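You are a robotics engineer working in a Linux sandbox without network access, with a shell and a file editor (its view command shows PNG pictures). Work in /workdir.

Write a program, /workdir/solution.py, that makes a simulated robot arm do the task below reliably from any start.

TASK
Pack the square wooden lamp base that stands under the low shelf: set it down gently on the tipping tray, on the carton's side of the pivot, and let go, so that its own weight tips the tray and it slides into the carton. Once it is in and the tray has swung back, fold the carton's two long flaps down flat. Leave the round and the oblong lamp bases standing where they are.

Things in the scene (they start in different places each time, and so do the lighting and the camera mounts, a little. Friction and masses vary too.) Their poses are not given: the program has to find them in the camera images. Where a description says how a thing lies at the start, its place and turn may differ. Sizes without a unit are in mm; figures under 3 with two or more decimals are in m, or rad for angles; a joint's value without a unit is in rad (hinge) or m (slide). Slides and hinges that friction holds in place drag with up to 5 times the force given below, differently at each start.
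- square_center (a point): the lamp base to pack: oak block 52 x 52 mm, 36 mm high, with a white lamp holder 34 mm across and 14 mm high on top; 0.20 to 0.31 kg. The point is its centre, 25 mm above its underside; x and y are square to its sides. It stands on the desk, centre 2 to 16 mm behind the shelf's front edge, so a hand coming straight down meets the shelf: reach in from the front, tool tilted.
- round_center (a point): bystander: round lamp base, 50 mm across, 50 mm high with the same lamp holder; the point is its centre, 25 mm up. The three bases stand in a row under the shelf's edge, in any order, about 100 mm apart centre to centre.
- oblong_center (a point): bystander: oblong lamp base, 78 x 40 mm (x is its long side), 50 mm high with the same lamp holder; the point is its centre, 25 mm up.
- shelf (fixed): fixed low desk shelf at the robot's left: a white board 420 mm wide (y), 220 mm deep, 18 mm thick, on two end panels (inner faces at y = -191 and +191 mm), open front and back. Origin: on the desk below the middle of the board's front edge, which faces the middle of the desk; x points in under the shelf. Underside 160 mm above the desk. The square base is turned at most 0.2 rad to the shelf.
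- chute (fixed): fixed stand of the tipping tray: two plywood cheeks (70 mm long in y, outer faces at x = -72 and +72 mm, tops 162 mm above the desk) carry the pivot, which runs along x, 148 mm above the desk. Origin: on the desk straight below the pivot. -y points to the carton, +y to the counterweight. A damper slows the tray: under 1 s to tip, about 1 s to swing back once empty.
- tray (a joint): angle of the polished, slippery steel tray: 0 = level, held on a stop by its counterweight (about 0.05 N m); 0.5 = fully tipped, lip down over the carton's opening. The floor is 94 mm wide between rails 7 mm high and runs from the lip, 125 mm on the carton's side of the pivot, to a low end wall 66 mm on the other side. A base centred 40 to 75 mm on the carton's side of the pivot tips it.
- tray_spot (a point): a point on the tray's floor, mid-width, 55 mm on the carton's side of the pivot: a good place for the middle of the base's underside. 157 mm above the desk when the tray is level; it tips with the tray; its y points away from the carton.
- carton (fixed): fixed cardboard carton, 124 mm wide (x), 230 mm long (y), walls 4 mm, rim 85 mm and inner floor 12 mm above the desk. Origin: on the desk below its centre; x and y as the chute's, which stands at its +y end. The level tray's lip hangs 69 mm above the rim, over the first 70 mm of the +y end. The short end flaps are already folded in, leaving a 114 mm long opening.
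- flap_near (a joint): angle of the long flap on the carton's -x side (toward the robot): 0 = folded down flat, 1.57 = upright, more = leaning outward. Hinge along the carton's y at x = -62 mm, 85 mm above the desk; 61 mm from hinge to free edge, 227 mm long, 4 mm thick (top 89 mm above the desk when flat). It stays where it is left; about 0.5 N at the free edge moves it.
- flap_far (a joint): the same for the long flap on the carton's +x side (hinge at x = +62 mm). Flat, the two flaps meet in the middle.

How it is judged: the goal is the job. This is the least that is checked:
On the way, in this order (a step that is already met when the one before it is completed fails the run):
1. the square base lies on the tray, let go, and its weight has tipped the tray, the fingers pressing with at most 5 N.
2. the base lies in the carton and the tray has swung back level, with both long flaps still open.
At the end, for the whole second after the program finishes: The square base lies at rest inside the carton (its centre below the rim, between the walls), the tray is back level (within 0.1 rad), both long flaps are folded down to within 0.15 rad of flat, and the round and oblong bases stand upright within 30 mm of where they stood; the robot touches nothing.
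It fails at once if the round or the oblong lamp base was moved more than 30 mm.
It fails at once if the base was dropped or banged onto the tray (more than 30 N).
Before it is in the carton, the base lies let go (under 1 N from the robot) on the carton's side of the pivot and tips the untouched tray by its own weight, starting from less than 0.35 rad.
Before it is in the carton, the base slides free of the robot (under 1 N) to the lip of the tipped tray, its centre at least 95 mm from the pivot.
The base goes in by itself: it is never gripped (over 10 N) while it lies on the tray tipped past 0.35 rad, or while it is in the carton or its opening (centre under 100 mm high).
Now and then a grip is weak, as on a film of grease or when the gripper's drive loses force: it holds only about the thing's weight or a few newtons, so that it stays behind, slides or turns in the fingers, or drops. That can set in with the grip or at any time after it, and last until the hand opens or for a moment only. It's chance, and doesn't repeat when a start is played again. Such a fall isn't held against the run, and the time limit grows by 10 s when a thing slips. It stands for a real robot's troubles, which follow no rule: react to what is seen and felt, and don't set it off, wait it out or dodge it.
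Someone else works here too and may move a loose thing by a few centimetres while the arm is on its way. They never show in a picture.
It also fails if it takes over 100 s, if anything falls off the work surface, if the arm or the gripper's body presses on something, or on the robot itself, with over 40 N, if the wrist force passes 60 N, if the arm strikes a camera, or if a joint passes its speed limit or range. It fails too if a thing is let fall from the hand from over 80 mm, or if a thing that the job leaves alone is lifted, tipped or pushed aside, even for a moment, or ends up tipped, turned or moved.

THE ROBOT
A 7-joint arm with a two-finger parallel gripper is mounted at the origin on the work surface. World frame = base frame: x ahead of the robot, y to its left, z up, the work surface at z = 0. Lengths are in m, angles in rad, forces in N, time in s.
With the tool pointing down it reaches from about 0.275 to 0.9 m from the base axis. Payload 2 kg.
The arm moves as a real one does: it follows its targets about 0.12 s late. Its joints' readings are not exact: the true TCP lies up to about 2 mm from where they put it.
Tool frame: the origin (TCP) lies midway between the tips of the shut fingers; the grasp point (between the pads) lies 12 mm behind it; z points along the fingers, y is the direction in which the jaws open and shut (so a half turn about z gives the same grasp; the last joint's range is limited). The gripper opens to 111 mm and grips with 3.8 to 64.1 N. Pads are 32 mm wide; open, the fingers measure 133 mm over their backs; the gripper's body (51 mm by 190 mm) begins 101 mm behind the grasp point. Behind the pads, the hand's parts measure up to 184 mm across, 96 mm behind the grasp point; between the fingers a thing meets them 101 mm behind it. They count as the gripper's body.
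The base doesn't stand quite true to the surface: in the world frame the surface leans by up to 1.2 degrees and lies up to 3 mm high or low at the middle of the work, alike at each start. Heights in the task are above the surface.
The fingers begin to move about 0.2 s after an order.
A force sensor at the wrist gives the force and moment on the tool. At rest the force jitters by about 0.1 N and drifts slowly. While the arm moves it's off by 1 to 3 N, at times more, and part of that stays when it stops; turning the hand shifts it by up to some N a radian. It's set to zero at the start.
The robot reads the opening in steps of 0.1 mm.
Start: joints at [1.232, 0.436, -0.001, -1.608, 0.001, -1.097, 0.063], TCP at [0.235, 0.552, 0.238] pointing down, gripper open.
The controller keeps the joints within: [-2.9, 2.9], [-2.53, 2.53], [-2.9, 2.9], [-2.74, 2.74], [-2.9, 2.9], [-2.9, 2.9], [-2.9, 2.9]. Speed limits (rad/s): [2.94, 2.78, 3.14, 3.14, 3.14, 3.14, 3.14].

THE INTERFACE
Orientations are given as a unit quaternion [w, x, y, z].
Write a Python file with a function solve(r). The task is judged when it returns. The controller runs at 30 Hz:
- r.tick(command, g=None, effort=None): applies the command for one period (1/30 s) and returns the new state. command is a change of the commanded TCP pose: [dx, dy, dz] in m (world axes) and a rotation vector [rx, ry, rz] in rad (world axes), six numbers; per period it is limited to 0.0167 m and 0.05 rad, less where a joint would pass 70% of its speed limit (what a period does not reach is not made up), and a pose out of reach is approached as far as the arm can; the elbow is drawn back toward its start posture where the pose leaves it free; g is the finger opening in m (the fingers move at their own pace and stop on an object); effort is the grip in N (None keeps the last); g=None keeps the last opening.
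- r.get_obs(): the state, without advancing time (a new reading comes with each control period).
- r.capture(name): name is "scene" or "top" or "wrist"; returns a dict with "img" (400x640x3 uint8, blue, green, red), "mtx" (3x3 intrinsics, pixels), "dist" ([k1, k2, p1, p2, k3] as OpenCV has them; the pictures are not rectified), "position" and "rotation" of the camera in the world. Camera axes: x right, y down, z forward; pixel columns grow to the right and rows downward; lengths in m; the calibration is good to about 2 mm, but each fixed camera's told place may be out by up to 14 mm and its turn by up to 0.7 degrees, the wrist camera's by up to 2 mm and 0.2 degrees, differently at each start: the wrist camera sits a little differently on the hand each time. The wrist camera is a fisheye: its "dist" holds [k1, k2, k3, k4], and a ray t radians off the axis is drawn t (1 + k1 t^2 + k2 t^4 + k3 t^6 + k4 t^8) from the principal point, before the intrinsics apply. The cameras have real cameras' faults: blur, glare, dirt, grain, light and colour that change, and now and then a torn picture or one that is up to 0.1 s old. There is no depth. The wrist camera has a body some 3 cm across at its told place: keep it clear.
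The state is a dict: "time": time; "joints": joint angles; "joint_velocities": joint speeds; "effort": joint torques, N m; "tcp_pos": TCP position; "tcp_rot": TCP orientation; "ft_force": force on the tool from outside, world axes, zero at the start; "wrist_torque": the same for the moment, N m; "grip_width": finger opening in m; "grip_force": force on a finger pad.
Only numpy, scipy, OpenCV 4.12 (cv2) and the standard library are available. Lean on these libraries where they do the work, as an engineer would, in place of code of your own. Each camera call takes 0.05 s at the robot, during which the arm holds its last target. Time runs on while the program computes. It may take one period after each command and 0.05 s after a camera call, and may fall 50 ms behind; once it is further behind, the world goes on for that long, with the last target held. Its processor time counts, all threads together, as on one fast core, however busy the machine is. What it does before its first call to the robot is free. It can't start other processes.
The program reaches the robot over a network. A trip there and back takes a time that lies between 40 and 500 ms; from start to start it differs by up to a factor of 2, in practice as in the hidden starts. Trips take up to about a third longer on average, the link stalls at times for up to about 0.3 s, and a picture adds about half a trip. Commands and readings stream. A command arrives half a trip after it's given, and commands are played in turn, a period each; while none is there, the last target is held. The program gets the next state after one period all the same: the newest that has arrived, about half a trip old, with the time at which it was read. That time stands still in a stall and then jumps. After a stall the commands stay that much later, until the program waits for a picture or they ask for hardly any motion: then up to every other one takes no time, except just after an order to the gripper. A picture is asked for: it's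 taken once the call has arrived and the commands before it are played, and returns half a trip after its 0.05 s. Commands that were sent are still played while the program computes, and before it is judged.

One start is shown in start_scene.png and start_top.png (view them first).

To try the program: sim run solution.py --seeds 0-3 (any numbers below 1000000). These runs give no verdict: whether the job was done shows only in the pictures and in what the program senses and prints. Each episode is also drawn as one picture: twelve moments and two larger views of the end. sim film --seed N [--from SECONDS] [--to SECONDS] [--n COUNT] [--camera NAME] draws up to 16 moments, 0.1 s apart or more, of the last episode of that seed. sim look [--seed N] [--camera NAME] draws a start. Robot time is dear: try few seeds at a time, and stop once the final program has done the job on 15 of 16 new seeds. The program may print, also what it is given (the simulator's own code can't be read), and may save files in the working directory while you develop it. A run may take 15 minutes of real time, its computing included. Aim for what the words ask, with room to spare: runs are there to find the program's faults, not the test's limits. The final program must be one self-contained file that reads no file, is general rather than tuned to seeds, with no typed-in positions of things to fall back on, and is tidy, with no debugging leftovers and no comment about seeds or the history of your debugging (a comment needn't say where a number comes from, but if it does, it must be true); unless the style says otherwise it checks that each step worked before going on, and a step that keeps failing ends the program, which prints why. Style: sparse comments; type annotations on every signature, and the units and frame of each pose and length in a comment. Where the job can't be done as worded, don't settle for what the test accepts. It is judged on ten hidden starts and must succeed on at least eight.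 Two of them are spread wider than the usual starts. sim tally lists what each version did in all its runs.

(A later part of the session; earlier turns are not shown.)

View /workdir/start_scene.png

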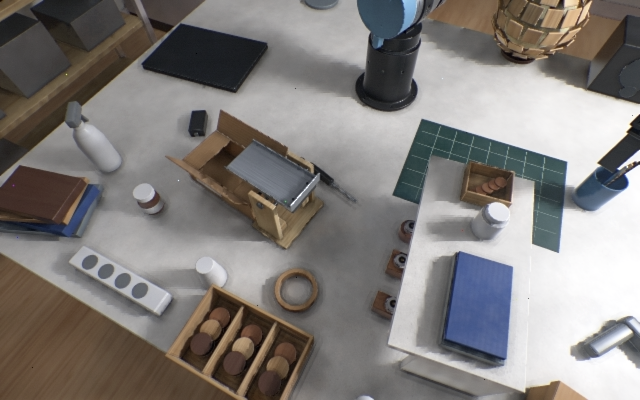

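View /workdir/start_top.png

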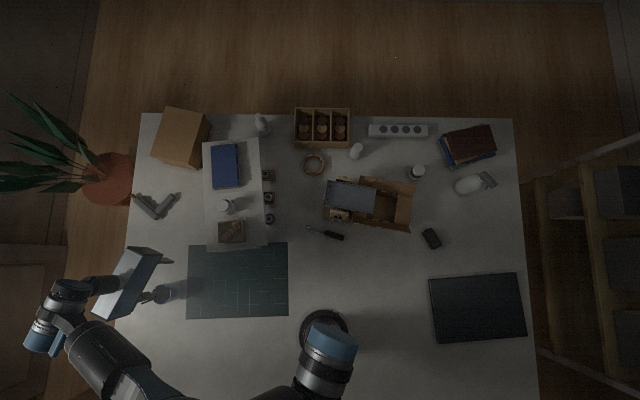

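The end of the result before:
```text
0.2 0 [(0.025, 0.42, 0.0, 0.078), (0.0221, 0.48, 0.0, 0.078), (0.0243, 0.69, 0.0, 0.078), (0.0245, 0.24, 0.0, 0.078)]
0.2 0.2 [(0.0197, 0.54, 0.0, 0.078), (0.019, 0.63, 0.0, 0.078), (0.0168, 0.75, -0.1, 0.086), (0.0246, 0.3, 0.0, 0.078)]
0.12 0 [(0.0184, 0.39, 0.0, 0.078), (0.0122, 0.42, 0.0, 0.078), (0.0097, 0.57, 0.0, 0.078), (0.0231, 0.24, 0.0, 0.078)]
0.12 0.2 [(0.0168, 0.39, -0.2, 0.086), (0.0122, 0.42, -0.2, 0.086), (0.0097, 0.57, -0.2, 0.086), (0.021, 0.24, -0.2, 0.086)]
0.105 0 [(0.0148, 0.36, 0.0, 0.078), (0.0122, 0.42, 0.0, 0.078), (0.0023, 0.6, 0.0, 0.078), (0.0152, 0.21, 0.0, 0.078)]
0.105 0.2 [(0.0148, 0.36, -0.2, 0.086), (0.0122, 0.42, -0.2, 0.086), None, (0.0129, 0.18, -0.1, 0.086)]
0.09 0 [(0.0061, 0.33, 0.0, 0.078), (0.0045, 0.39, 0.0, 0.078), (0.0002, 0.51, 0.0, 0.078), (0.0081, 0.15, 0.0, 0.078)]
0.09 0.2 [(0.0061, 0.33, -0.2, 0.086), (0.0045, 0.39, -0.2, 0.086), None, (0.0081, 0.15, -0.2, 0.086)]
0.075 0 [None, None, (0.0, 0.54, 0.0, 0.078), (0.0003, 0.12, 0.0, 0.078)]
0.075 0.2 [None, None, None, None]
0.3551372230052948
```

```bash
cd /workdir; PYTHONPATH=dev python3 - <<'E'
from ed import *
rep("arm.release(0.07)","arm.release(0.064)  # no wider: the rails are close")
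rep(".clearance < 0:",".clearance < -0.002:")
save()
E
cat > dev/im.py <<'E'
import sys; sys.path.insert(0,'/workdir/dev')
import rec,numpy as np,solution as S
sv=S.Job.survey
def survey(self):
    sv(self); self.view_flaps(self.cell.chute); print('NEG',self.packed())
rl=S.Job.relocate; n=[0]
def relocate(self):
    d=rl(self); n[0]+=1
    if n[0]==1:
        self.base=S.Pose(self.base.p+self.cell.shelf.R.apply([-0.02,0.03,0]),self.base.R); print('belief shifted')
    return d
S.Job.survey=survey; S.Job.relocate=relocate
def solve(r): rec.run(r)
E
sed 's/Y=0.16/Y=0.215/' dev/ic.py > dev/id.py
(sim run dev/im.py --seeds 18; sim run dev/im.py --seeds 7;  sim run dev/id.py --seeds 19-20) | cut -c1-220 | grep -v "desk'"
```

```text
seed 18: ran (69.81 s, 4.33 s of it while the program computed)
  peaks (forces smoothed over 0.04 s; joint_speed as a share of its limit): {'wrist_N': 16.13, 'joint_speed': 0.4}
  printed:
    row [0.54, 0.77, 0.84] [array([ 0.012 , -0.1033]), array([0.0134, 0.0968]), array([0.0088, 0.0024])] 2.07
    packed -0.04 0.009
    packed -0.04 0.023
    NEG False
    row [0.98, 0.85, 0.55] [array([ 0.0101, -0.1068]), array([0.0131, 0.0905]), array([0.0088, 0.0024])] 2.027
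    belief shifted
    row [0.88, 0.96, 1.12] [array([ 0.0106, -0.106 ]), array([0.0134, 0.0923]), array([ 0.0093, -0.0005])] 0.46
    row [0.78, 0.78, 0.91] [array([ 0.0104, -0.1061]), array([0.0124, 0.0919]), array([ 0.0084, -0.0009])] 0.519
    between 0.96 0.97 [ 0.0007 -0.     -0.0014]
    grasp [ 2.0901 -0.69    3.1416] 0.0 0.078 0.0221 32.5
    weight 2.61 0.051884000000000007 44.798739552497864
    inhand 1.01 1.03 [ 0.0006 -0.0018  0.0008] [-0.073   0.0122  0.0001]
    touch 0.007 0.0016 1.79 44.8
    packed -0.04 0.088
    packed -0.04 0.094
    press 0.0011 56.9
    press 0.0014 64.2
    flaps {-1: 1.9199999999999953, 1: 1.8749999999999956} {-1: True, 1: True} {-1: 0.03, 1: 0.21} 6.938893903907228e-18
    done: the square base is in the carton and both flaps are down
    data/r_218758693.pkl cpu 5.4
seed 18 drawn, picture: /workdir/pics/film_24_18.png
1 run
seed 7: ran (68.43 s, 4.24 s of it while the program computed)
  peaks (forces smoothed over 0.04 s; joint_speed as a share of its limit): {'wrist_N': 21.72, 'joint_speed': 0.48}
  printed:
    row [0.81, 0.83, 0.86] [array([0.0049, 0.1022]), array([ 0.0065, -0.1031]), array([0.0064, 0.0065])] 1.865
    packed -0.04 0.019
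    packed -0.04 0.028
    NEG False
    row [0.92, 0.73, 0.61] [array([0.0073, 0.0992]), array([ 0.0091, -0.1058]), array([0.0105, 0.0016])] 0.359
    belief shifted
    row [0.97, 1.0, 1.06] [array([0.0073, 0.1001]), array([ 0.0094, -0.1081]), array([0.0096, 0.0033])] 0.325
    row [1.08, 1.0, 1.04] [array([0.0069, 0.0997]), array([ 0.0082, -0.1062]), array([0.0084, 0.0036])] 0.33
    between 1.22 1.22 [-0.0003  0.0003 -0.0015]
    grasp [ 1.9009 -0.48    3.1416] 0.0 0.078 0.0163 32.0
    gripping again: the grip is weak
    weight 2.92 0.051884000000000007 44.993945360183716
    inhand 1.25 1.25 [ 0.0005  0.0009 -0.0003] [-0.0049  0.0006 -0.    ]
    touch 0.007 0.0022 1.37 45.8
    packed -0.04 0.126
    packed -0.04 0.142
    press 0.0051 56.9
    press 0.0053 62.9
    flaps {-1: 2.114999999999994, 1: 1.9799999999999949} {-1: True, 1: True} {-1: 0.0, 1: 0.12} -0.009999999999999995
    done: the square base is in the carton and both flaps are down
    data/r_218798271.pkl cpu 5.2
seed 7 drawn, picture: /workdir/pics/film_25_7.png
1 run
seed 19: ran (47.68 s, 3.58 s of it while the program computed)
  peaks (forces smoothed over 0.04 s; joint_speed as a share of its limit): {'wrist_N': 16.94, 'joint_speed': 0.5}
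  printed:
    row [0.91, 0.92, 0.91] [array([0.0083, 0.0042]), array([0.0088, 0.1019]), array([ 0.0095, -0.0998])] 1.704
    row [1.04, 0.55, 0.97] [array([0.0073, 0.0035]), array([0.0088, 0.1019]), array([ 0.0088, -0.1016])] 1.686
    row [1.1, 1.07, 1.08] [array([0.0072, 0.0042]), array([0.0083, 0.1007]), array([ 0.0091, -0.1009])] 1.718
    between 0.69 0.69 [-0.0005 -0.0007 -0.004 ]
    grasp [ 1.7185 -0.45    3.1416] 0.0 0.078 0.0243 20.4
    weight 2.6 0.051884000000000007 44.97595131397247
    INJECT drop at [0.5435 0.1655 0.2103] 25.0333
    looking for it: the base fell from the hand
    packed -0.04 0.123
    packed -0.04 0.126
    press 0.0034 36.0
    press 0.0037 42.5
    flaps {-1: 1.9799999999999949, 1: 2.084999999999994} {-1: True, 1: True} {-1: 0.21, 1: 0.03} 6.938893903907228e-18
    done: the square base is in the carton and both flaps are down
    data/r_218827294.pkl cpu 4.4
seed 20: ran (77.15 s, 4.69 s of it while the program computed)
  peaks (forces smoothed over 0.04 s; joint_speed as a share of its limit): {'wrist_N': 18.61, 'joint_speed': 0.43}
  printed:
    row [0.96, 0.84, 0.93] [array([ 0.0043, -0.0025]), array([ 0.0051, -0.1016]), array([0.0004, 0.1045])] 1.492
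    row [1.04, 0.68, 0.55] [array([ 0.0028, -0.005 ]), array([ 0.0054, -0.1052]), array([0.0004, 0.1045])] 1.489
    row [1.18, 1.0, 1.15] [array([ 0.0038, -0.0045]), array([ 0.0063, -0.1047]), array([0.0008, 0.1033])] 1.49
    between 1.12 1.12 [ 0.0011 -0.0001 -0.0025]
    grasp [ 1.4903 -0.54    3.1416] 0.0 0.078 0.0234 21.1
    weight 2.32 0.051884000000000007 44.91701066493988
    INJECT drop at [0.5039 0.1952 0.2306] 25.775
    looking for it: the base fell from the hand
    packed -0.04 0.044
    packed 0.01 0.058
    fallen [ 0.5215 -0.0085  0.1732] [ 0.0058  0.0028 -0.0129] 1.07 34.5
    between 1.32 1.33 [-0.      0.0005  0.0006]
    grasp [1.5606 0.     3.1416] 0.0 0.078 0.0091 40.2
    weight 2.46 0.051884000000000007 44.99015271663666
    inhand 1.14 1.15 [0.0002 0.0005 0.0002] [-0.016   0.0007  0.    ]
    touch 0.007 -0.0005 1.16 51.1
    packed 0.02 0.256
    packed 0.02 0.247
    press -0.0006 63.5
    press -0.0003 71.6
    flaps {-1: 2.0249999999999946, 1: 1.949999999999995} {-1: True, 1: True} {-1: 0.09, 1: 0.09} -0.009999999999999995
    done: the square base is in the carton and both flaps are down
    data/r_218842710.pkl cpu 6.2
seed 19 drawn, picture: /workdir/pics/film_27_19.png
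seed 20 drawn, picture: /workdir/pics/film_27_20.png
2 run
```

```bash
cd /workdir; python3 - <<'E'
import sys;sys.path.insert(0,'dev')
from cam import *
F=sorted(glob.glob('data/s1_*'))
P,_=pickle.load(open(F[0],'rb'))
cv2.imwrite('a.png',np.vstack([cv2.resize(P[1]['img'][60:400,0:480],None,fx=3,fy=3,interpolation=cv2.INTER_CUBIC),cv2.resize(P[0]['img'][90:240,200:520],None,fx=4.5,fy=4.5,interpolation=cv2.INTER_CUBIC)]))
E
```

View /workdir/a.png

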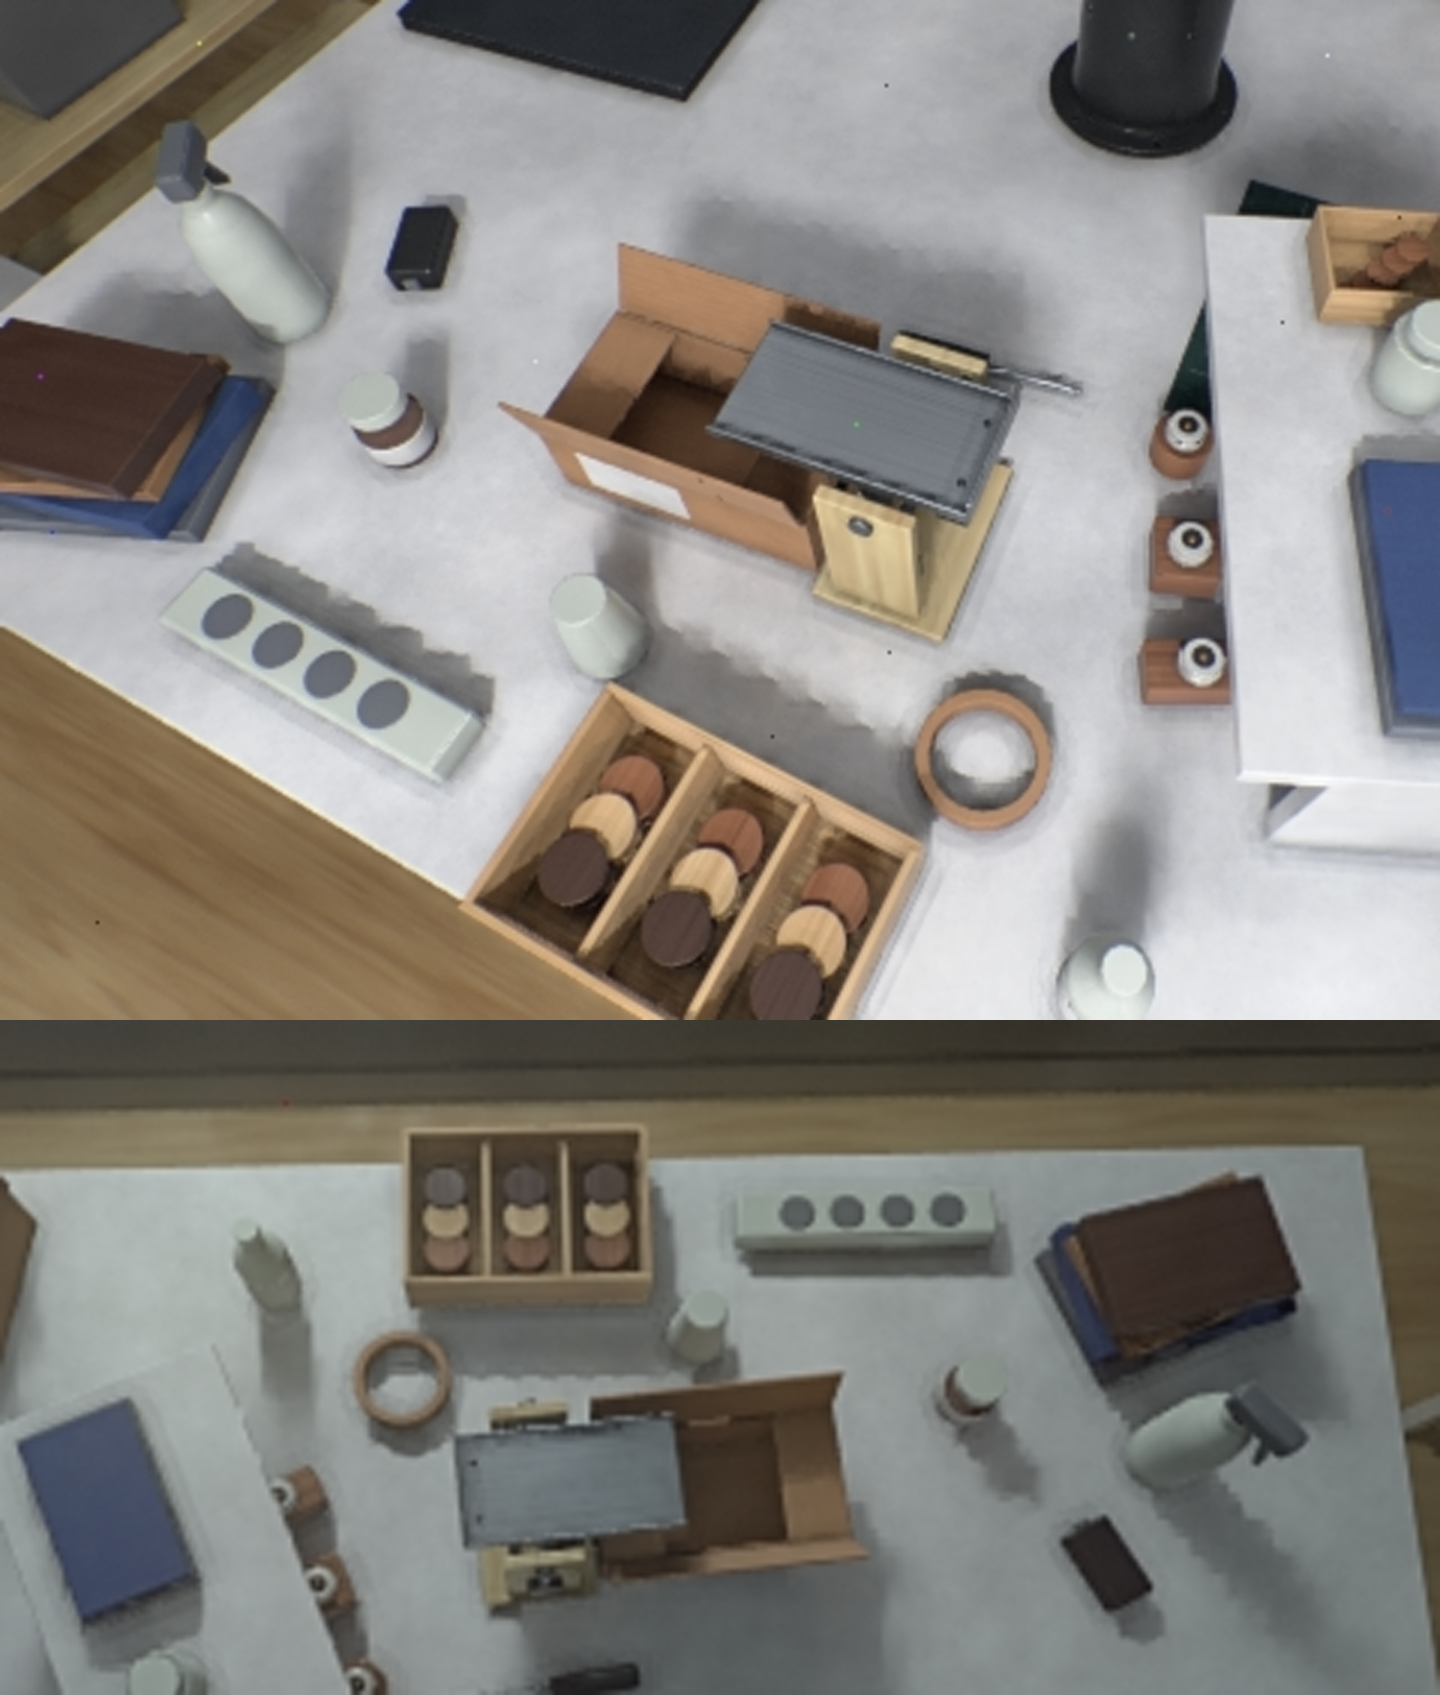

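```bash
cd /workdir; python3 - <<'E'
import sys;sys.path.insert(0,'dev')
from cam import *
from scipy.optimize import least_squares
P,_=pickle.load(open(sorted(glob.glob('data/s1_*'))[0],'rb'))
for n,a,b in (('cup',(578,598),(706,1308)),('spray',(180,150),(1268,1418)),('bottle',(1125,966),(247,1228)),('jar',(372,400),(980,1380)),('box',(612,688),(648,1275)),('lip',(710,430),(680,1418))):
    a=np.array(a)/3+(0,60);b=(np.array(b)-(0,1020))/4.5+(200,90)
    print(n,least_squares(lambda p:np.r_[proj(P[1],p)-a,proj(P[0],p)-b],[.5,0,.1]).x.round(3))
E
```

```text
cup [ 0.755 -0.15   0.068]
spray [ 0.608 -0.602  0.182]
bottle [0.813 0.277 0.12 ]
jar [ 0.685 -0.409  0.056]
box [ 0.796 -0.098  0.051]
lip [ 0.624 -0.108  0.134]
```

```bash
cd /workdir; PYTHONPATH=dev python3 - <<'E'
from ed import *
import ed
rep('''    @property
    def pace(self)''','''    def lifted(self, height: float) -> Pose:
        """The world TCP pose on the way out that lies height m above the grasp."""
        way = self.path[1].p - self.path[0].p
        return Pose(self.path[0].p + way * height / way[2], self.path[0].R)

    @property
    def pace(self)''')
rep("grasp.path[0].raised(0.008)","grasp.lifted(0.008)")
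rep("grasp.path[0].raised(0.002)","grasp.lifted(0.001)")
between("        lost_at = arm.tcp\n","        raise Lost(\"the base fell",'''        self.base = arm.tcp * held
        arm.settle()
        if arm.state["grip_width"] > 0.01:  # still pinched, as by its holder: take it back before letting go
            way_back = grasp.path[:0:-1] if arm.target.p[2] > grasp.path[1].p[2] + 0.03 else grasp.path[1:2]
            arm.move(*way_back, grasp.lifted(0.04), speed=grasp.pace / 2)
            arm.reach(grasp.lifted(0.025), speed=0.015)
            arm.release(grasp.opening)
            self.base = arm.tcp * held
        if arm.target.p[2] < grasp.path[1].p[2]:
            arm.move(grasp.path[1], speed=0.12)
''')
between("        if self.cell.shelf.local(arm.target.p)[0] > -0.055:","        arm.jaws(0.1)","")
rep("""        arm.jaws(0.1)
        rise = arm.target.raised(0.26 - arm.target.p[2])
        for back in (0.13, 0.03):
            spots = [Pose(np.r_[near[:2] + self.cell.shelf.R.apply([-back, side, 0])[:2], 0.27], tool(np.pi / 2)) for side in (0.05, -0.05)]
            views = [arm.look_from(rise, spots[0]), arm.look_from(spots[1])]
""","""        arm.move(arm.target.raised(0.25 - arm.target.p[2]), speed=0.2)
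        arm.jaws(0.1)
        for back in (0.13, 0.03):
            spots = near + self.cell.shelf.R.apply([[-back, 0.05, 0], [-back, -0.05, 0]])
            views = [arm.look_from(Pose(np.array([x, y, 0.27]), tool(np.pi / 2))) for x, y, _ in spots]
""")
rep("            rise = arm.target\n","")
rep("np.arange(-0.04, 0.56, 0.01)","np.arange(-0.15, 0.56, 0.01)")
between("    def packed(","    def search(",'''    def check_carton(self) -> float:
        """Waits for the tray to swing back; returns how much the carton's inside has changed since it was empty."""
        chute, changes = self.cell.chute, []
        level = min(tray_angle([self.empty_carton], chute), 0.05)
        self.arm.wait(0.8)
        for _ in range(6):
            view = self.view_inside()
            if tray_angle([view], chute) > max(level + 0.07, 0.03):
                self.arm.wait(0.8)
                continue
            changes.append(carton_change(self.empty_carton, view, chute))
            if len(changes) == 2:  # twice, as one picture may be torn
                return min(changes)
        raise Failure("the tray stays tipped")

''')
between("    def pack(self)","    def fold(",'''    def pack(self) -> None:
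        """Repeats picking and placing, from wherever the base is, until it lies in the carton."""
        for _ in range(5):
            delivered = False
            try:
                grasp = self.approach()
                held = self.grip(grasp)
                if held is None:
                    print("trying again: the grip did not hold")
                    continue
                self.set_down(self.carry(grasp, held))
                delivered = True
            except Lost as loss:
                print(f"looking for the base: {loss}")
            x, y, z = self.cell.chute.local(self.base.p)
            change = self.check_carton() if abs(x) < 0.09 and y < 0.1 and z > RIM else 0.0
            if change > (0.07 if delivered else 0.1):
                print("the base is seen in the carton and the tray is level")
                return
            if self.search():
                continue
            if delivered or change > 0.05:
                print("the base is not clearly seen in the carton, but it is neither on the tray nor on the desk")
                return
            raise Failure("the square base is nowhere to be seen")
        raise Failure("the square base could not be got into the carton")

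''')
rep("done: the square base is in the carton and both flaps are down","done: both flaps are down")
save()
E
cp solution.py dev/solution_dbg.py; grep -v '#DBG' dev/solution_dbg.py > solution.py; cat -n solution.py
```

```text
     1	"""Packs the square lamp base by way of the tipping tray, then folds the carton's long flaps.
     2	
     3	Lengths are in m, angles in rad, forces in N; poses are in the world frame unless said otherwise.
     4	Things are found by fitting edge models to wrist pictures. A base's frame is its block's centre.
     5	"""
     6	from __future__ import annotations
     7	
     8	from collections.abc import Callable
     9	from contextlib import suppress
    10	from copy import copy
    11	from dataclasses import dataclass
    12	from itertools import product
    13	from typing import Any
    14	
    15	import cv2
    16	import numpy as np
    17	from scipy.ndimage import convolve1d
    18	from scipy.optimize import differential_evolution
    19	from scipy.spatial.transform import Rotation as Rot
    20	
    21	Array = np.ndarray
    22	cv2.setNumThreads(1)
    23	
    24	UP = np.array([0.0, 0.0, 1.0])
    25	RATE = 30
    26	
    27	# Task geometry, m. Tray, carton and flaps are in the chute's frame.
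    28	BLOCK, BLOCK_HEIGHT, BASE_HEIGHT = 0.052, 0.036, 0.050
    29	TRAY_FLOOR, TRAY_SPOT, PIVOT_HEIGHT = 0.157, -0.055, 0.148
    30	CARTON_Y, RIM, HINGE_X, FLAP_WIDTH = -0.170, 0.085, 0.062, 0.061
    31	
    32	
    33	# Hand geometry, m, tool frame.
    34	PAD_DEPTH, FINGER_THICKNESS = 0.012, 0.011
    35	
    36	GRIP_FORCE = 45.0
    37	CARRY_HEIGHT = 0.24  # m, the grasp point above the desk
    38	
    39	
    40	class Failure(Exception):
    41	    """A step that can't be completed."""
    42	
    43	
    44	class Lost(Exception):
    45	    """The square base is no longer where it was known to be."""
    46	
    47	
    48	@dataclass
    49	class Pose:
    50	    """Position p (m) and rotation R of a frame, in the world unless said otherwise."""
    51	
    52	    p: Array
    53	    R: Rot
    54	
    55	    def at(self, local: Any) -> Array:
    56	        return self.R.apply(local) + self.p
    57	
    58	    def local(self, points: Any) -> Array:
    59	        return self.R.inv().apply(points - self.p)
    60	
    61	    def __mul__(self, other: Pose) -> Pose:
    62	        return Pose(self.at(other.p), self.R * other.R)
    63	
    64	    def inv(self) -> Pose:
    65	        return Pose(self.local(np.zeros(3)), self.R.inv())
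    66	
    67	    def raised(self, height: float) -> Pose:
    68	        return Pose(self.p + height * UP, self.R)
    69	
    70	    @property
    71	    def yaw(self) -> float:
    72	        x = self.R.as_matrix()[:, 0]
    73	        return float(np.arctan2(x[1], x[0]))
    74	
    75	
    76	def placed(x: float = 0.0, y: float = 0.0, z: float = 0.0, yaw: float = 0.0) -> Pose:
    77	    """A frame at (x, y, z) m, turned by yaw rad about its parent's z."""
    78	    return Pose(np.array([x, y, z], float), Rot.from_euler("z", yaw))
    79	
    80	
    81	def box_corners(low: Any, high: Any) -> Array:
    82	    return np.stack(np.meshgrid(*zip(low, high)), -1).reshape(-1, 3)
    83	
    84	
    85	# ---------------------------------------------------------------- pictures
    86	
    87	def edge_field(tones: Array) -> Array:
    88	    """Edge strength, evened out for contrast, as a doubled-angle vector per pixel."""
    89	    gx = cv2.Scharr(tones, cv2.CV_32F, 1, 0, scale=1 / 32)
    90	    gy = cv2.Scharr(tones, cv2.CV_32F, 0, 1, scale=1 / 32)
    91	    xx, yy, xy = (np.einsum("ijk,ijk->ij", a, b) for a, b in ((gx, gx), (gy, gy), (gx, gy)))
    92	    power = xx + yy + 1e-9
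    93	    floor = 2e-5 + 4 * float(np.median(power[::4, ::4]))
    94	    scale = np.sqrt(power * (cv2.GaussianBlur(power, (0, 0), 3) + floor))
    95	    return np.dstack([(xx - yy) / scale, 2 * xy / scale])
    96	
    97	
    98	def sample(image: Array, pixels: Array) -> Array:
    99	    return cv2.remap(image, pixels.astype(np.float32), None, cv2.INTER_LINEAR)
   100	
   101	
   102	class View:
   103	    """A wrist picture with its calibration; the hand is masked out."""
   104	
   105	    def __init__(self, shot: dict[str, Any], tcp: Pose, opening: float) -> None:
   106	        self.camera = Pose(np.array(shot["position"]), Rot.from_quat(shot["rotation"], scalar_first=True))
   107	        self.axes = self.camera.R.as_matrix()
   108	        self.mtx, self.dist, self.tcp = np.array(shot["mtx"]), np.array(shot["dist"]), tcp
   109	        self.img = shot["img"]
   110	        b, g, r = cv2.split(np.log(cv2.GaussianBlur(shot["img"].astype(np.float32), (0, 0), 0.6) + 15))
   111	        warmth = cv2.GaussianBlur(r - b, (0, 0), 0.6)
   112	        self.tones = np.dstack([(b + g + r) / 3, 1.5 * warmth, cv2.GaussianBlur(r - g, (0, 0), 0.6)])
   113	        self.mask = np.ones(b.shape, np.float32)
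   114	        self.mask[int(self.project(tcp.at([[0.0245, 0, -0.113]]))[0, 1]):] = 0
   115	        for side in (-1, 1):
   116	            finger = box_corners((-0.017, side * (opening / 2 + 0.001), -0.09), (0.017, side * (opening / 2 + 0.015), 0.001))
   117	            cv2.fillConvexPoly(self.mask, cv2.convexHull(self.project(tcp.at(finger)).round().astype(np.int32)), 0)
   118	        self.edges = edge_field(self.tones) * self.mask[..., None]
   119	        self.wood = (warmth - np.percentile(warmth[40:210:3, 200:440:3], 35)).astype(np.float32)
   120	
   121	    def without(self, boxes: list[Box]) -> View:
   122	        """The same picture with these things masked out as well."""
   123	        view = copy(self)
   124	        view.mask = self.mask.copy()
   125	        for thing, k in product(boxes, range(5)):  # in slices, as the fisheye bends long edges
   126	            low, high = np.array([thing.low, thing.high], float)
   127	            low[1], high[1] = np.linspace(low[1], high[1], 6)[k:k + 2]
   128	            outline = self.project(thing.pose.at(box_corners(low, high)))
   129	            cv2.fillConvexPoly(view.mask, cv2.convexHull(outline.round().astype(np.int32)), 0)
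   130	        view.edges = self.edges * view.mask[..., None]
   131	        return view
   132	
   133	    def project(self, points: Array) -> Array:
   134	        """World points (..., 3), m, to fisheye pixels (..., 2)."""
   135	        q = (points - self.camera.p) @ self.axes
   136	        radius = np.sqrt(q[..., 0] ** 2 + q[..., 1] ** 2) + 1e-9
   137	        angle = np.arctan2(radius, q[..., 2])
   138	        drawn = angle * np.polyval([*self.dist[::-1], 1], angle * angle) / radius
   139	        return q[..., :2] * drawn[..., None] * self.mtx[[0, 1], [0, 1]] + self.mtx[:2, 2]
   140	
   141	
   142	# ---------------------------------------------------------------- edge models
   143	
   144	def line(start: Any, end: Any, faces: Any = (UP, UP), step: float = 0.007) -> Array:
   145	    """Edge samples (n, 4, 3): place (m, model frame), direction and the two faces' normals."""
   146	    start, end = np.array(start, float), np.array(end, float)
   147	    length = np.linalg.norm(end - start)
   148	    count = max(2, round(length / step))
   149	    return np.array([[start + (end - start) * (i + 0.5) / count, (end - start) / length, *faces] for i in range(count)])
   150	
   151	
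   152	def ring(radius: float, z: float, up: float, count: int) -> Array:
   153	    """The rim of an upright cylinder; up is 1 for a top rim, -1 for a bottom one."""
   154	    turns = np.arange(count) * 2 * np.pi / count
   155	    return np.array([[(radius * c, radius * s, z), (-s, c, 0), (c, s, 0), up * UP] for c, s in zip(np.cos(turns), np.sin(turns))])
   156	
   157	
   158	def box(low: Any, high: Any, step: float = 0.007) -> Array:
   159	    edges, eye, ends = [], np.eye(3), np.array([low, high], float)
   160	    for along, a, b in ((0, 1, 2), (1, 0, 2), (2, 0, 1)):
   161	        for i, j in np.ndindex(2, 2):
   162	            span = ends.copy()
   163	            span[:, a], span[:, b] = ends[i, a], ends[j, b]
   164	            edges.append(line(*span, ((2 * i - 1) * eye[a], (2 * j - 1) * eye[b]), step))
   165	    return np.concatenate(edges)
   166	
   167	
   168	def moved(model: Array, pose: Pose) -> Array:
   169	    result = model @ pose.R.as_matrix().T
   170	    result[:, 0] += pose.p
   171	    return result
   172	
   173	
   174	def lamp_base(body: Array) -> Array:
   175	    socket, collar = ring(0.008, BASE_HEIGHT, 1, 10), ring(0.017, BLOCK_HEIGHT + 0.006, 1, 12)
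   176	    socket[:, 2], collar[:, 2] = UP, 0.55 * collar[:, 2] + 0.83 * UP  # the block hides both from below
   177	    return moved(np.concatenate([body, socket, collar]), placed(z=-BLOCK_HEIGHT / 2))
   178	
   179	
   180	def tray_model() -> Array:
   181	    rails = [line((x, -0.125, 0.164), (x, 0.060, 0.164)) for x in (-0.0485, 0.0485)]
   182	    lip = line((-0.047, -0.125, 0.156), (0.047, -0.125, 0.156), step=0.004)
   183	    wall = line((-0.047, 0.065, 0.180), (0.047, 0.065, 0.180))
   184	    return np.concatenate([*rails, lip, wall])
   185	
   186	
   187	def stand_model() -> Array:
   188	    cheeks = [box((x - 0.006, -0.035, 0), (x + 0.006, 0.035, 0.162), 0.005) for x in (-0.066, 0.066)]
   189	    cheeks = [cheek[cheek[:, 0, 2] > 0.161] for cheek in cheeks]
   190	    opening = line((-0.05, CARTON_Y - 0.057, RIM), (0.05, CARTON_Y - 0.057, RIM))
   191	    end = line((-0.05, CARTON_Y - 0.115, RIM), (0.05, CARTON_Y - 0.115, RIM))
   192	    return np.concatenate([*cheeks, opening, end])
   193	
   194	
   195	def shelf_model() -> Array:
   196	    front = [line((0, -0.21, z), (0, 0.21, z), step=0.01) for z in (0.160, 0.178)]
   197	    sides = [line((0, y, 0.178), (0.2, y, 0.178), step=0.01) for y in (-0.21, 0.21)]
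   198	    return np.concatenate(front + sides)
   199	
   200	
   201	def flap_model() -> list[Array]:
   202	    """A long flap in its own frame: origin mid-hinge, x toward the free edge, z out of its outer face."""
   203	    free = line((FLAP_WIDTH, -0.11, 0.002), (FLAP_WIDTH, 0.04, 0.002), (UP, -UP), 0.004)
   204	    end = line((0.005, -0.1135, 0.002), (FLAP_WIDTH, -0.1135, 0.002), (UP, -UP), 0.003)
   205	    return [free, end]
   206	
   207	
   208	SQUARE = lamp_base(box((-0.0255, -0.0255, 0), (0.0255, 0.0255, BLOCK_HEIGHT)))  # its edges are rounded
   209	OBLONG = lamp_base(box((-0.039, -0.02, 0), (0.039, 0.02, BLOCK_HEIGHT)))
   210	ROUND = lamp_base(np.concatenate([ring(0.025, BLOCK_HEIGHT, 1, 24), ring(0.025, 0, -1, 24)]))
   211	TRAY, STAND, SHELF, FLAP = tray_model(), stand_model(), shelf_model(), flap_model()
   212	CHUTE = np.concatenate([TRAY, STAND])
   213	
   214	
   215	def agreement(views: list[View], model: Array, places: Array, turns: Array) -> Array:
   216	    """Mean edge support of a model at each of m world poses: places (m, 3) in m, turns (m, 3, 3)."""
   217	    points, along, face_a, face_b = (model[:, k] @ turns.transpose(0, 2, 1) for k in range(4))
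   218	    points = points + places[:, None]
   219	    total = weight = 0.0
   220	    for view in views:
   221	        sight = view.camera.p - points
   222	        facing = (np.einsum("mnk,mnk->mn", sight, face_a) > 0) | (np.einsum("mnk,mnk->mn", sight, face_b) > 0)
   223	        pixels = view.project(points)
   224	        du, dv = np.moveaxis(view.project(points + 1e-3 * along) - pixels, -1, 0)
   225	        field = sample(view.edges, pixels)
   226	        support = (field[..., 0] * (dv * dv - du * du) - field[..., 1] * 2 * du * dv) / (du * du + dv * dv + 1e-9)
   227	        total = total + (np.maximum(support, -0.3) * facing).sum(1)
   228	        weight = weight + (facing * (0.3 + 0.7 * sample(view.mask, pixels))).sum(1)
   229	    return total / (weight + 1e-9)
   230	
   231	
   232	def refine(views: list[View], model: Array, guess: Pose, reach: Any, rounds: int = 30, axes: Rot | None = None) -> tuple[Pose, float]:
   233	    """The best world pose within reach (3 shifts in m, 3 turns in rad; along axes, else the guess's own) and its score."""
   234	    free, axes = np.flatnonzero(reach), guess.R if axes is None else axes
   235	
   236	    def poses(x: Array) -> tuple[Array, Rot]:
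   237	        change = np.zeros((x.shape[1], 6))
   238	        change[:, free] = x.T
   239	        return guess.p + axes.apply(change[:, :3]), Rot.from_rotvec(axes.apply(change[:, 3:])) * guess.R
   240	
   241	    def cost(x: Array) -> Array:
   242	        places, turns = poses(x)
   243	        return -agreement(views, model, places, turns.as_matrix())
   244	
   245	    best = differential_evolution(cost, [(-reach[i], reach[i]) for i in free], x0=np.zeros(len(free)), popsize=10,
   246	                                  maxiter=rounds, tol=0.004, vectorized=True, updating="deferred", polish=False, rng=0)
   247	    places, turns = poses(best.x[:, None])
   248	    return Pose(places[0], turns[0]), -float(best.fun)
   249	
   250	
   251	class Sweep:
   252	    """Searches a world window (x0, x1, y0, y1), m, by laying the pictures out on level planes."""
   253	
   254	    def __init__(self, views: list[View], window: tuple[float, ...], cell: float, floor: float = 0.0) -> None:
   255	        self.views, self.cell, self.floor = views, cell, floor
   256	        self.x, self.y = np.meshgrid(np.arange(*window[:2], cell), np.arange(*window[2:], cell))
   257	        self.points = np.c_[self.x.ravel(), self.y.ravel(), np.full(self.x.size, floor)]
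   258	        self.planes: dict[float, tuple[Array, Array]] = {}
   259	
   260	    def plane(self, z: float) -> tuple[Array, Array]:
   261	        """Edges and wood colour at z m above the floor, averaged over the views."""
   262	        if z not in self.planes:
   263	            edges = wood = seen = 0.0
   264	            for view in self.views:
   265	                pixels = view.project(np.dstack([self.x, self.y, np.full_like(self.x, z + self.floor)]))
   266	                mask = cv2.erode(sample(view.mask, pixels), None)
   267	                edges = edges + edge_field(sample(view.tones, pixels)) * mask[..., None]
   268	                wood, seen = wood + sample(view.wood, pixels) * mask, seen + mask
   269	            seen = np.maximum(seen, 1)
   270	            self.planes[z] = cv2.GaussianBlur(edges / seen[..., None], (0, 0), 0.8), wood / seen
   271	        return self.planes[z]
   272	
   273	    def peaks(self, model: Array, yaws: Array, count: int, gate: Array | float = 1.0) -> list[Pose]:
   274	        """The best separate places for the model's level, upward edges."""
   275	        model = model[(abs(model[:, 1, 2]) < 0.01) & (model[:, 2:, 2].max(1) > 0.99)]
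   276	        margin = int(np.linalg.norm(model[:, 0, :2], axis=1).max() / self.cell) + 2
   277	        levels = (model[:, 0, 2] / 0.006).round() * 0.006
   278	        padded = {z: np.pad(self.plane(z)[0].transpose(2, 0, 1), ((0, 0), (margin, margin), (margin, margin))) for z in set(levels)}
   279	        rows, columns = self.x.shape
   280	        scores = np.zeros((len(yaws), rows, columns), np.float32)
   281	        for score, yaw in zip(scores, yaws):
   282	            for z, (point, (dx, dy, _), *_) in zip(levels, moved(model, placed(yaw=yaw))):
< truncated lines 283-696 >
...elf.arm = Arm(robot)
   697	        self.fallen = False
   698	
   699	    def survey(self) -> None:
   700	        """Finds the shelf, the chute, the flaps' angles and the three bases."""
   701	        arm = self.arm
   702	        arm.move(arm.target.raised(0.11), Pose(np.array([0.44, 0.16, 0.35]), tool(np.pi / 2, 0.3)))
   703	        for shift in (0.0, 0.03, -0.03):
   704	            views = [arm.look_from(Pose(np.array([0.48 + shift, 0.04, 0.26]), tool(np.pi / 2, 0.5))),
   705	                     arm.look_from(Pose(np.array([0.52 - shift, -0.15, 0.27]), tool(np.pi / 2)))]
   706	            try:
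   707	                chute = find_chute(views[1:])
   708	                views += self.view_flaps(chute)
   709	                self.cell = fit_cell(views[1:], find_shelf(views), chute)
   710	                self.base, *self.bystanders = find_row(views[:2], self.cell, 0.3)
   711	            except Failure as failure:
   712	                print(f"looking again: {failure}")
   713	                continue
   714	            self.flaps = {side: flap_angle(views[2:], self.cell.chute, side, 1.2) for side in (-1, 1)}
   715	            self.first_views, self.empty_carton = views, self.view_inside()
   716	            return
   717	        raise Failure("the scene could not be made out")
   718	
   719	    def view_flaps(self, chute: Pose) -> list[View]:
   720	        return [self.arm.look_from(over_chute(chute, x, y, 0.225)) for x, y in ((0.07, -0.27), (-0.07, -0.25))]
   721	
   722	    def view_inside(self) -> View:
   723	        """A slanted look past the tray's lip and under the far end flap."""
   724	        return self.arm.look_from(over_chute(self.cell.chute, 0, -0.21, 0.21, -0.35))
   725	
   726	    def relocate(self) -> float:
   727	        """Looks for the bases anew; returns how far (m) the square one is from where it was thought to be."""
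   728	        before = self.base
   729	        for tries_left in (2, 1, 0):
   730	            views = [self.arm.look()]
   731	            try:
   732	                if self.fallen:
   733	                    fit = refine(views, SQUARE, before, (0.012, 0.012, 0, 0, 0, 0.2), 30, self.cell.desk.R)
   734	                    self.base = best_of([fit], 0.45, "fallen base")
   735	                else:
   736	                    self.base, *self.bystanders = find_row(views, self.cell, 0.5, [before, *self.bystanders])
   737	                break
   738	            except Failure as failure:
   739	                if not tries_left:
   740	                    raise Lost(str(failure)) from failure
   741	        return float(np.linalg.norm(self.base.p - before.p))
   742	
   743	    def between_fingers(self) -> bool:
   744	        """False only if the base is clearly seen somewhere else: from here the shelf may hide much of it."""
   745	        views = [self.arm.look()]
   746	        here = refine(views, SQUARE, self.base, (0.004, 0.004, 0.004, 0, 0, 0), 10)[1]
   747	        pose, score = refine(views, SQUARE, self.base, (0.04, 0.04, 0.004, 0, 0, 0.3), 30, self.cell.desk.R)
   748	        return score < max(here + 0.3, 0.85) or bool(np.linalg.norm(pose.p - self.base.p) < 0.008)
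   749	
   750	    def approach(self) -> Grasp:
   751	        """Brings the open fingers around the base, looking again at each stage since things may be moved."""
   752	        arm, stage = self.arm, 2 if self.arm.target.p[2] - self.base.p[2] > 0.12 else 1
   753	        for _ in range(9):
   754	            grasp = plan_grasp(self.base, self.cell, self.bystanders)
   755	            arm.jaws(grasp.opening)
   756	            if stage == 2:
   757	                arm.move(grasp.path[2])
   758	                with suppress(Lost):  # from this high the shelf may hide it
   759	                    self.relocate()
   760	                stage = 1
   761	            elif stage == 1:
   762	                arm.move(Pose(np.r_[grasp.path[1].p[:2], arm.target.p[2]], grasp.path[1].R), grasp.path[1], speed=grasp.pace)
   763	                stage = 1 if self.relocate() > 0.008 else 0
   764	            elif arm.reach(grasp.path[1], grasp.path[0], speed=0.08) and self.between_fingers():
   765	                return grasp
   766	            else:
   767	                arm.move(grasp.path[1], speed=0.12)
   768	                self.relocate()
   769	                stage = 1
   770	        raise Failure("the hand could not get around the square base")
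   771	
   772	    def grip(self, grasp: Grasp) -> Pose | None:
   773	        """Closes, lifts a little and feels for the weight. Returns the base's pose in the tool frame, if it is held."""
   774	        arm = self.arm
   775	        empty = arm.force()
   776	        held = arm.tcp.inv() * Pose(self.base.p, Rot.from_euler("z", grasp.skew) * self.base.R)
   777	        for _ in range(4):
   778	            arm.jaws(0.0, GRIP_FORCE)
   779	            arm.until(lambda: arm.state["grip_width"] < BLOCK + 0.003, 1.8)
   780	            arm.wait(0.35)
   781	            if arm.lost_hold() or arm.state["grip_force"] > 0.7 * GRIP_FORCE:
   782	                break
   783	            print("gripping again: the grip is weak")
   784	            arm.release(grasp.opening)
   785	        if not arm.lost_hold():
   786	            arm.move(grasp.lifted(0.008), speed=0.04)
   787	            arm.settle()
   788	            weight = (empty - arm.force())[2]
   789	            if weight > 1.3 and arm.state["grip_force"] > 0.7 * GRIP_FORCE and not arm.lost_hold():
   790	                return held
   791	            arm.move(grasp.lifted(0.001), speed=0.04)
   792	        arm.release(grasp.opening)
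   793	        arm.move(grasp.path[1], speed=0.12)
   794	        return None
   795	
   796	    def tray_pose(self, held: Pose) -> Pose:
   797	        """World TCP pose that has the base, held at this pose in the tool frame, lying flat on the tray's spot."""
   798	        axes = (self.arm.target.R * held.R).as_matrix()
   799	        k = abs(axes[2]).argmax()
   800	        x, _, z = held.R.as_matrix()[:, k] * np.sign(axes[2, k])
   801	        spot = over_chute(self.cell.chute, 0, TRAY_SPOT, TRAY_FLOOR, float(np.clip(np.arctan2(x, -z), -0.5, 1.0)))
   802	        base = Pose(np.zeros(3), spot.R) * held
   803	        return Pose(spot.p - [*base.p[:2], underside(base)], spot.R)
   804	
   805	    def carry(self, grasp: Grasp, held: Pose) -> Pose:
   806	        """Takes the base out and over the tray. Returns its pose in the tool frame as seen there."""
   807	        arm, spot = self.arm, self.tray_pose(held)
   808	        over = Pose(np.r_[spot.p[:2], grasp.path[2].p[2]], spot.R)
   809	        if arm.move(*grasp.path[1:], over, spot.raised(0.035), speed=(grasp.pace / 2, grasp.pace, 0.25, 0.15), stop=arm.lost_hold):
   810	            view = arm.look()
   811	            if not arm.lost_hold():
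   812	                return find_in_hand(view, held)
   813	        self.base = arm.tcp * held
   814	        arm.settle()
   815	        if arm.state["grip_width"] > 0.01:  # still pinched, as by its holder: take it back before letting go
   816	            way_back = grasp.path[:0:-1] if arm.target.p[2] > grasp.path[1].p[2] + 0.03 else grasp.path[1:2]
   817	            arm.move(*way_back, grasp.lifted(0.04), speed=grasp.pace / 2)
   818	            arm.reach(grasp.lifted(0.025), speed=0.015)
   819	            arm.release(grasp.opening)
   820	            self.base = arm.tcp * held
   821	        if arm.target.p[2] < grasp.path[1].p[2]:
   822	            arm.move(grasp.path[1], speed=0.12)
   823	        raise Lost("the base fell from the hand")
   824	
   825	    def set_down(self, held: Pose) -> None:
   826	        """Lowers the base until the tray is felt, and lets go."""
   827	        arm, spot = self.arm, self.tray_pose(held)
   828	        aloft = arm.force()[2]
   829	        arm.move(Pose(np.r_[spot.p[:2], arm.target.p[2]], spot.R))
   830	        for height in (0.007, 0.014, 0.021):  # higher if the base has crept down and touches already
   831	            arm.move(spot.raised(height), speed=0.06)
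   832	            arm.settle()
   833	            free = arm.force()[2]
   834	            if free < aloft + 1.0 or arm.lost_hold():
   835	                break
   836	        sag = arm.tcp.p[2] - arm.target.p[2]
   837	        lowest = spot.raised(self.cell.chute.at([0, TRAY_SPOT, TRAY_FLOOR])[2] - spot.p[2])  # fingertips on the tray
   838	        for _ in range(3):
   839	            arm.move(lowest, speed=0.005, stop=lambda: arm.state["ft_force"][2] > free + 1.2 or arm.lost_hold())
   840	            if arm.lost_hold():
   841	                break
   842	            touch = arm.tcp.p[2] - sag - spot.p[2]
   843	            arm.move(spot.raised(touch - 0.0005), speed=0.01)
   844	            arm.settle()
   845	            support = arm.force()[2] - free
   846	            if support > 0.5:
   847	                break
   848	        else:
   849	            raise Failure("the tray was not felt under the base")
   850	        slipped = arm.lost_hold()
   851	        arm.release(0.064)  # no wider: the rails are close
   852	        self.base = spot * held
   853	        arm.move(arm.target.raised(0.05), speed=0.15)
   854	        if slipped:
   855	            raise Lost("the base slipped out just above the tray")
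   856	
   857	    def check_carton(self) -> float:
   858	        """Waits for the tray to swing back; returns how much the carton's inside has changed since it was empty."""
   859	        chute, changes = self.cell.chute, []
   860	        level = min(tray_angle([self.empty_carton], chute), 0.05)
   861	        self.arm.wait(0.8)
   862	        for _ in range(6):
   863	            view = self.view_inside()
   864	            if tray_angle([view], chute) > max(level + 0.07, 0.03):
   865	                self.arm.wait(0.8)
   866	                continue
   867	            changes.append(carton_change(self.empty_carton, view, chute))
   868	            if len(changes) == 2:  # twice, as one picture may be torn
   869	                return min(changes)
   870	        raise Failure("the tray stays tipped")
   871	
   872	    def search(self) -> bool:
   873	        """Looks for the square base outside the carton, around where it was last known to be."""
   874	        arm, near = self.arm, self.base.p
   875	        arm.move(arm.target.raised(0.25 - arm.target.p[2]), speed=0.2)
   876	        arm.jaws(0.1)
   877	        for back in (0.13, 0.03):
   878	            spots = near + self.cell.shelf.R.apply([[-back, 0.05, 0], [-back, -0.05, 0]])
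   879	            views = [arm.look_from(Pose(np.array([x, y, 0.27]), tool(np.pi / 2))) for x, y, _ in spots]
   880	            pose, score = find_fallen(views, self.first_views, self.cell, self.bystanders, near)
   881	            if score > 0.42:
   882	                self.base, self.fallen = pose, True
   883	                return True
   884	        return False
   885	
   886	    def pack(self) -> None:
   887	        """Repeats picking and placing, from wherever the base is, until it lies in the carton."""
   888	        for _ in range(5):
   889	            delivered = False
   890	            try:
   891	                grasp = self.approach()
   892	                held = self.grip(grasp)
   893	                if held is None:
   894	                    print("trying again: the grip did not hold")
   895	                    continue
   896	                self.set_down(self.carry(grasp, held))
   897	                delivered = True
   898	            except Lost as loss:
   899	                print(f"looking for the base: {loss}")
   900	            x, y, z = self.cell.chute.local(self.base.p)
   901	            change = self.check_carton() if abs(x) < 0.09 and y < 0.1 and z > RIM else 0.0
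   902	            if change > (0.07 if delivered else 0.1):
   903	                print("the base is seen in the carton and the tray is level")
   904	                return
   905	            if self.search():
   906	                continue
   907	            if delivered or change > 0.05:
   908	                print("the base is not clearly seen in the carton, but it is neither on the tray nor on the desk")
   909	                return
   910	            raise Failure("the square base is nowhere to be seen")
   911	        raise Failure("the square base could not be got into the carton")
   912	
   913	    def fold(self, side: int, angle: float) -> bool:
   914	        """Swings a flap down with the shut fingers. True if it is felt to reach its stop."""
   915	        arm, chute = self.arm, self.cell.chute
   916	
   917	        def tip(a: float) -> Pose:
   918	            """World TCP pose that holds the flap at angle a: by its free edge while it leans out, then by its face."""
   919	            if a > np.pi / 2:
   920	                out, up = -FLAP_WIDTH * np.cos(a) + 0.004, FLAP_WIDTH * np.sin(a) - 0.014
   921	            else:
   922	                out, up = -0.047 * np.cos(a) + 0.004 * np.sin(a), 0.047 * np.sin(a) + 0.004 * np.cos(a)
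   923	            return over_chute(chute, side * (HINGE_X + out + FINGER_THICKNESS), CARTON_Y - 0.02, RIM + up)
   924	
   925	        beside, flat = tip(angle) * placed(y=side * 0.012), tip(0)
   926	        clear = chute.p[2] + 0.185
   927	        arm.move(Pose(np.r_[beside.p[:2], clear], beside.R), beside, speed=(0.3, 0.12))
   928	        free, seated = arm.force()[2], False
   929	        if arm.reach(*[tip(a) for a in np.linspace(angle, 0.25, 14)], flat.raised(0.006), speed=[0.08] * 14 + [0.02]):
   930	            arm.move(flat.raised(-0.006), speed=0.0025, stop=lambda: arm.state["ft_force"][2] > free + 6.5)
   931	            seated = bool(arm.state["ft_force"][2] > free + 6.5)
   932	        arm.move(arm.target.raised(clear - arm.target.p[2]), speed=0.2)
   933	        return seated
   934	
   935	    def close_carton(self) -> None:
   936	        self.arm.jaws(0.0, 20)
   937	        for _ in range(3):
   938	            seated = {side: self.fold(side, angle) for side, angle in self.flaps.items()}
   939	            views = self.view_flaps(self.cell.chute)
   940	            seen = {side: flap_angle(views, self.cell.chute, side, 0.0) for side in (-1, 1)}
   941	            # The pictures tell open from shut; the last few degrees are known by touch.
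   942	            self.flaps = {side: max(angle, 0.6) for side, angle in seen.items() if angle > 0.45 or not seated.get(side, True)}
   943	            if not self.flaps:
   944	                return
   945	        raise Failure("a flap won't stay down")
   946	
   947	
   948	def solve(r: Any) -> None:
   949	    job = Job(r)
   950	    try:
   951	        job.survey()
   952	        job.pack()
   953	        job.close_carton()
   954	        print("done: both flaps are down")
   955	    except Failure as failure:
   956	        print(f"stopped: {failure}")
```

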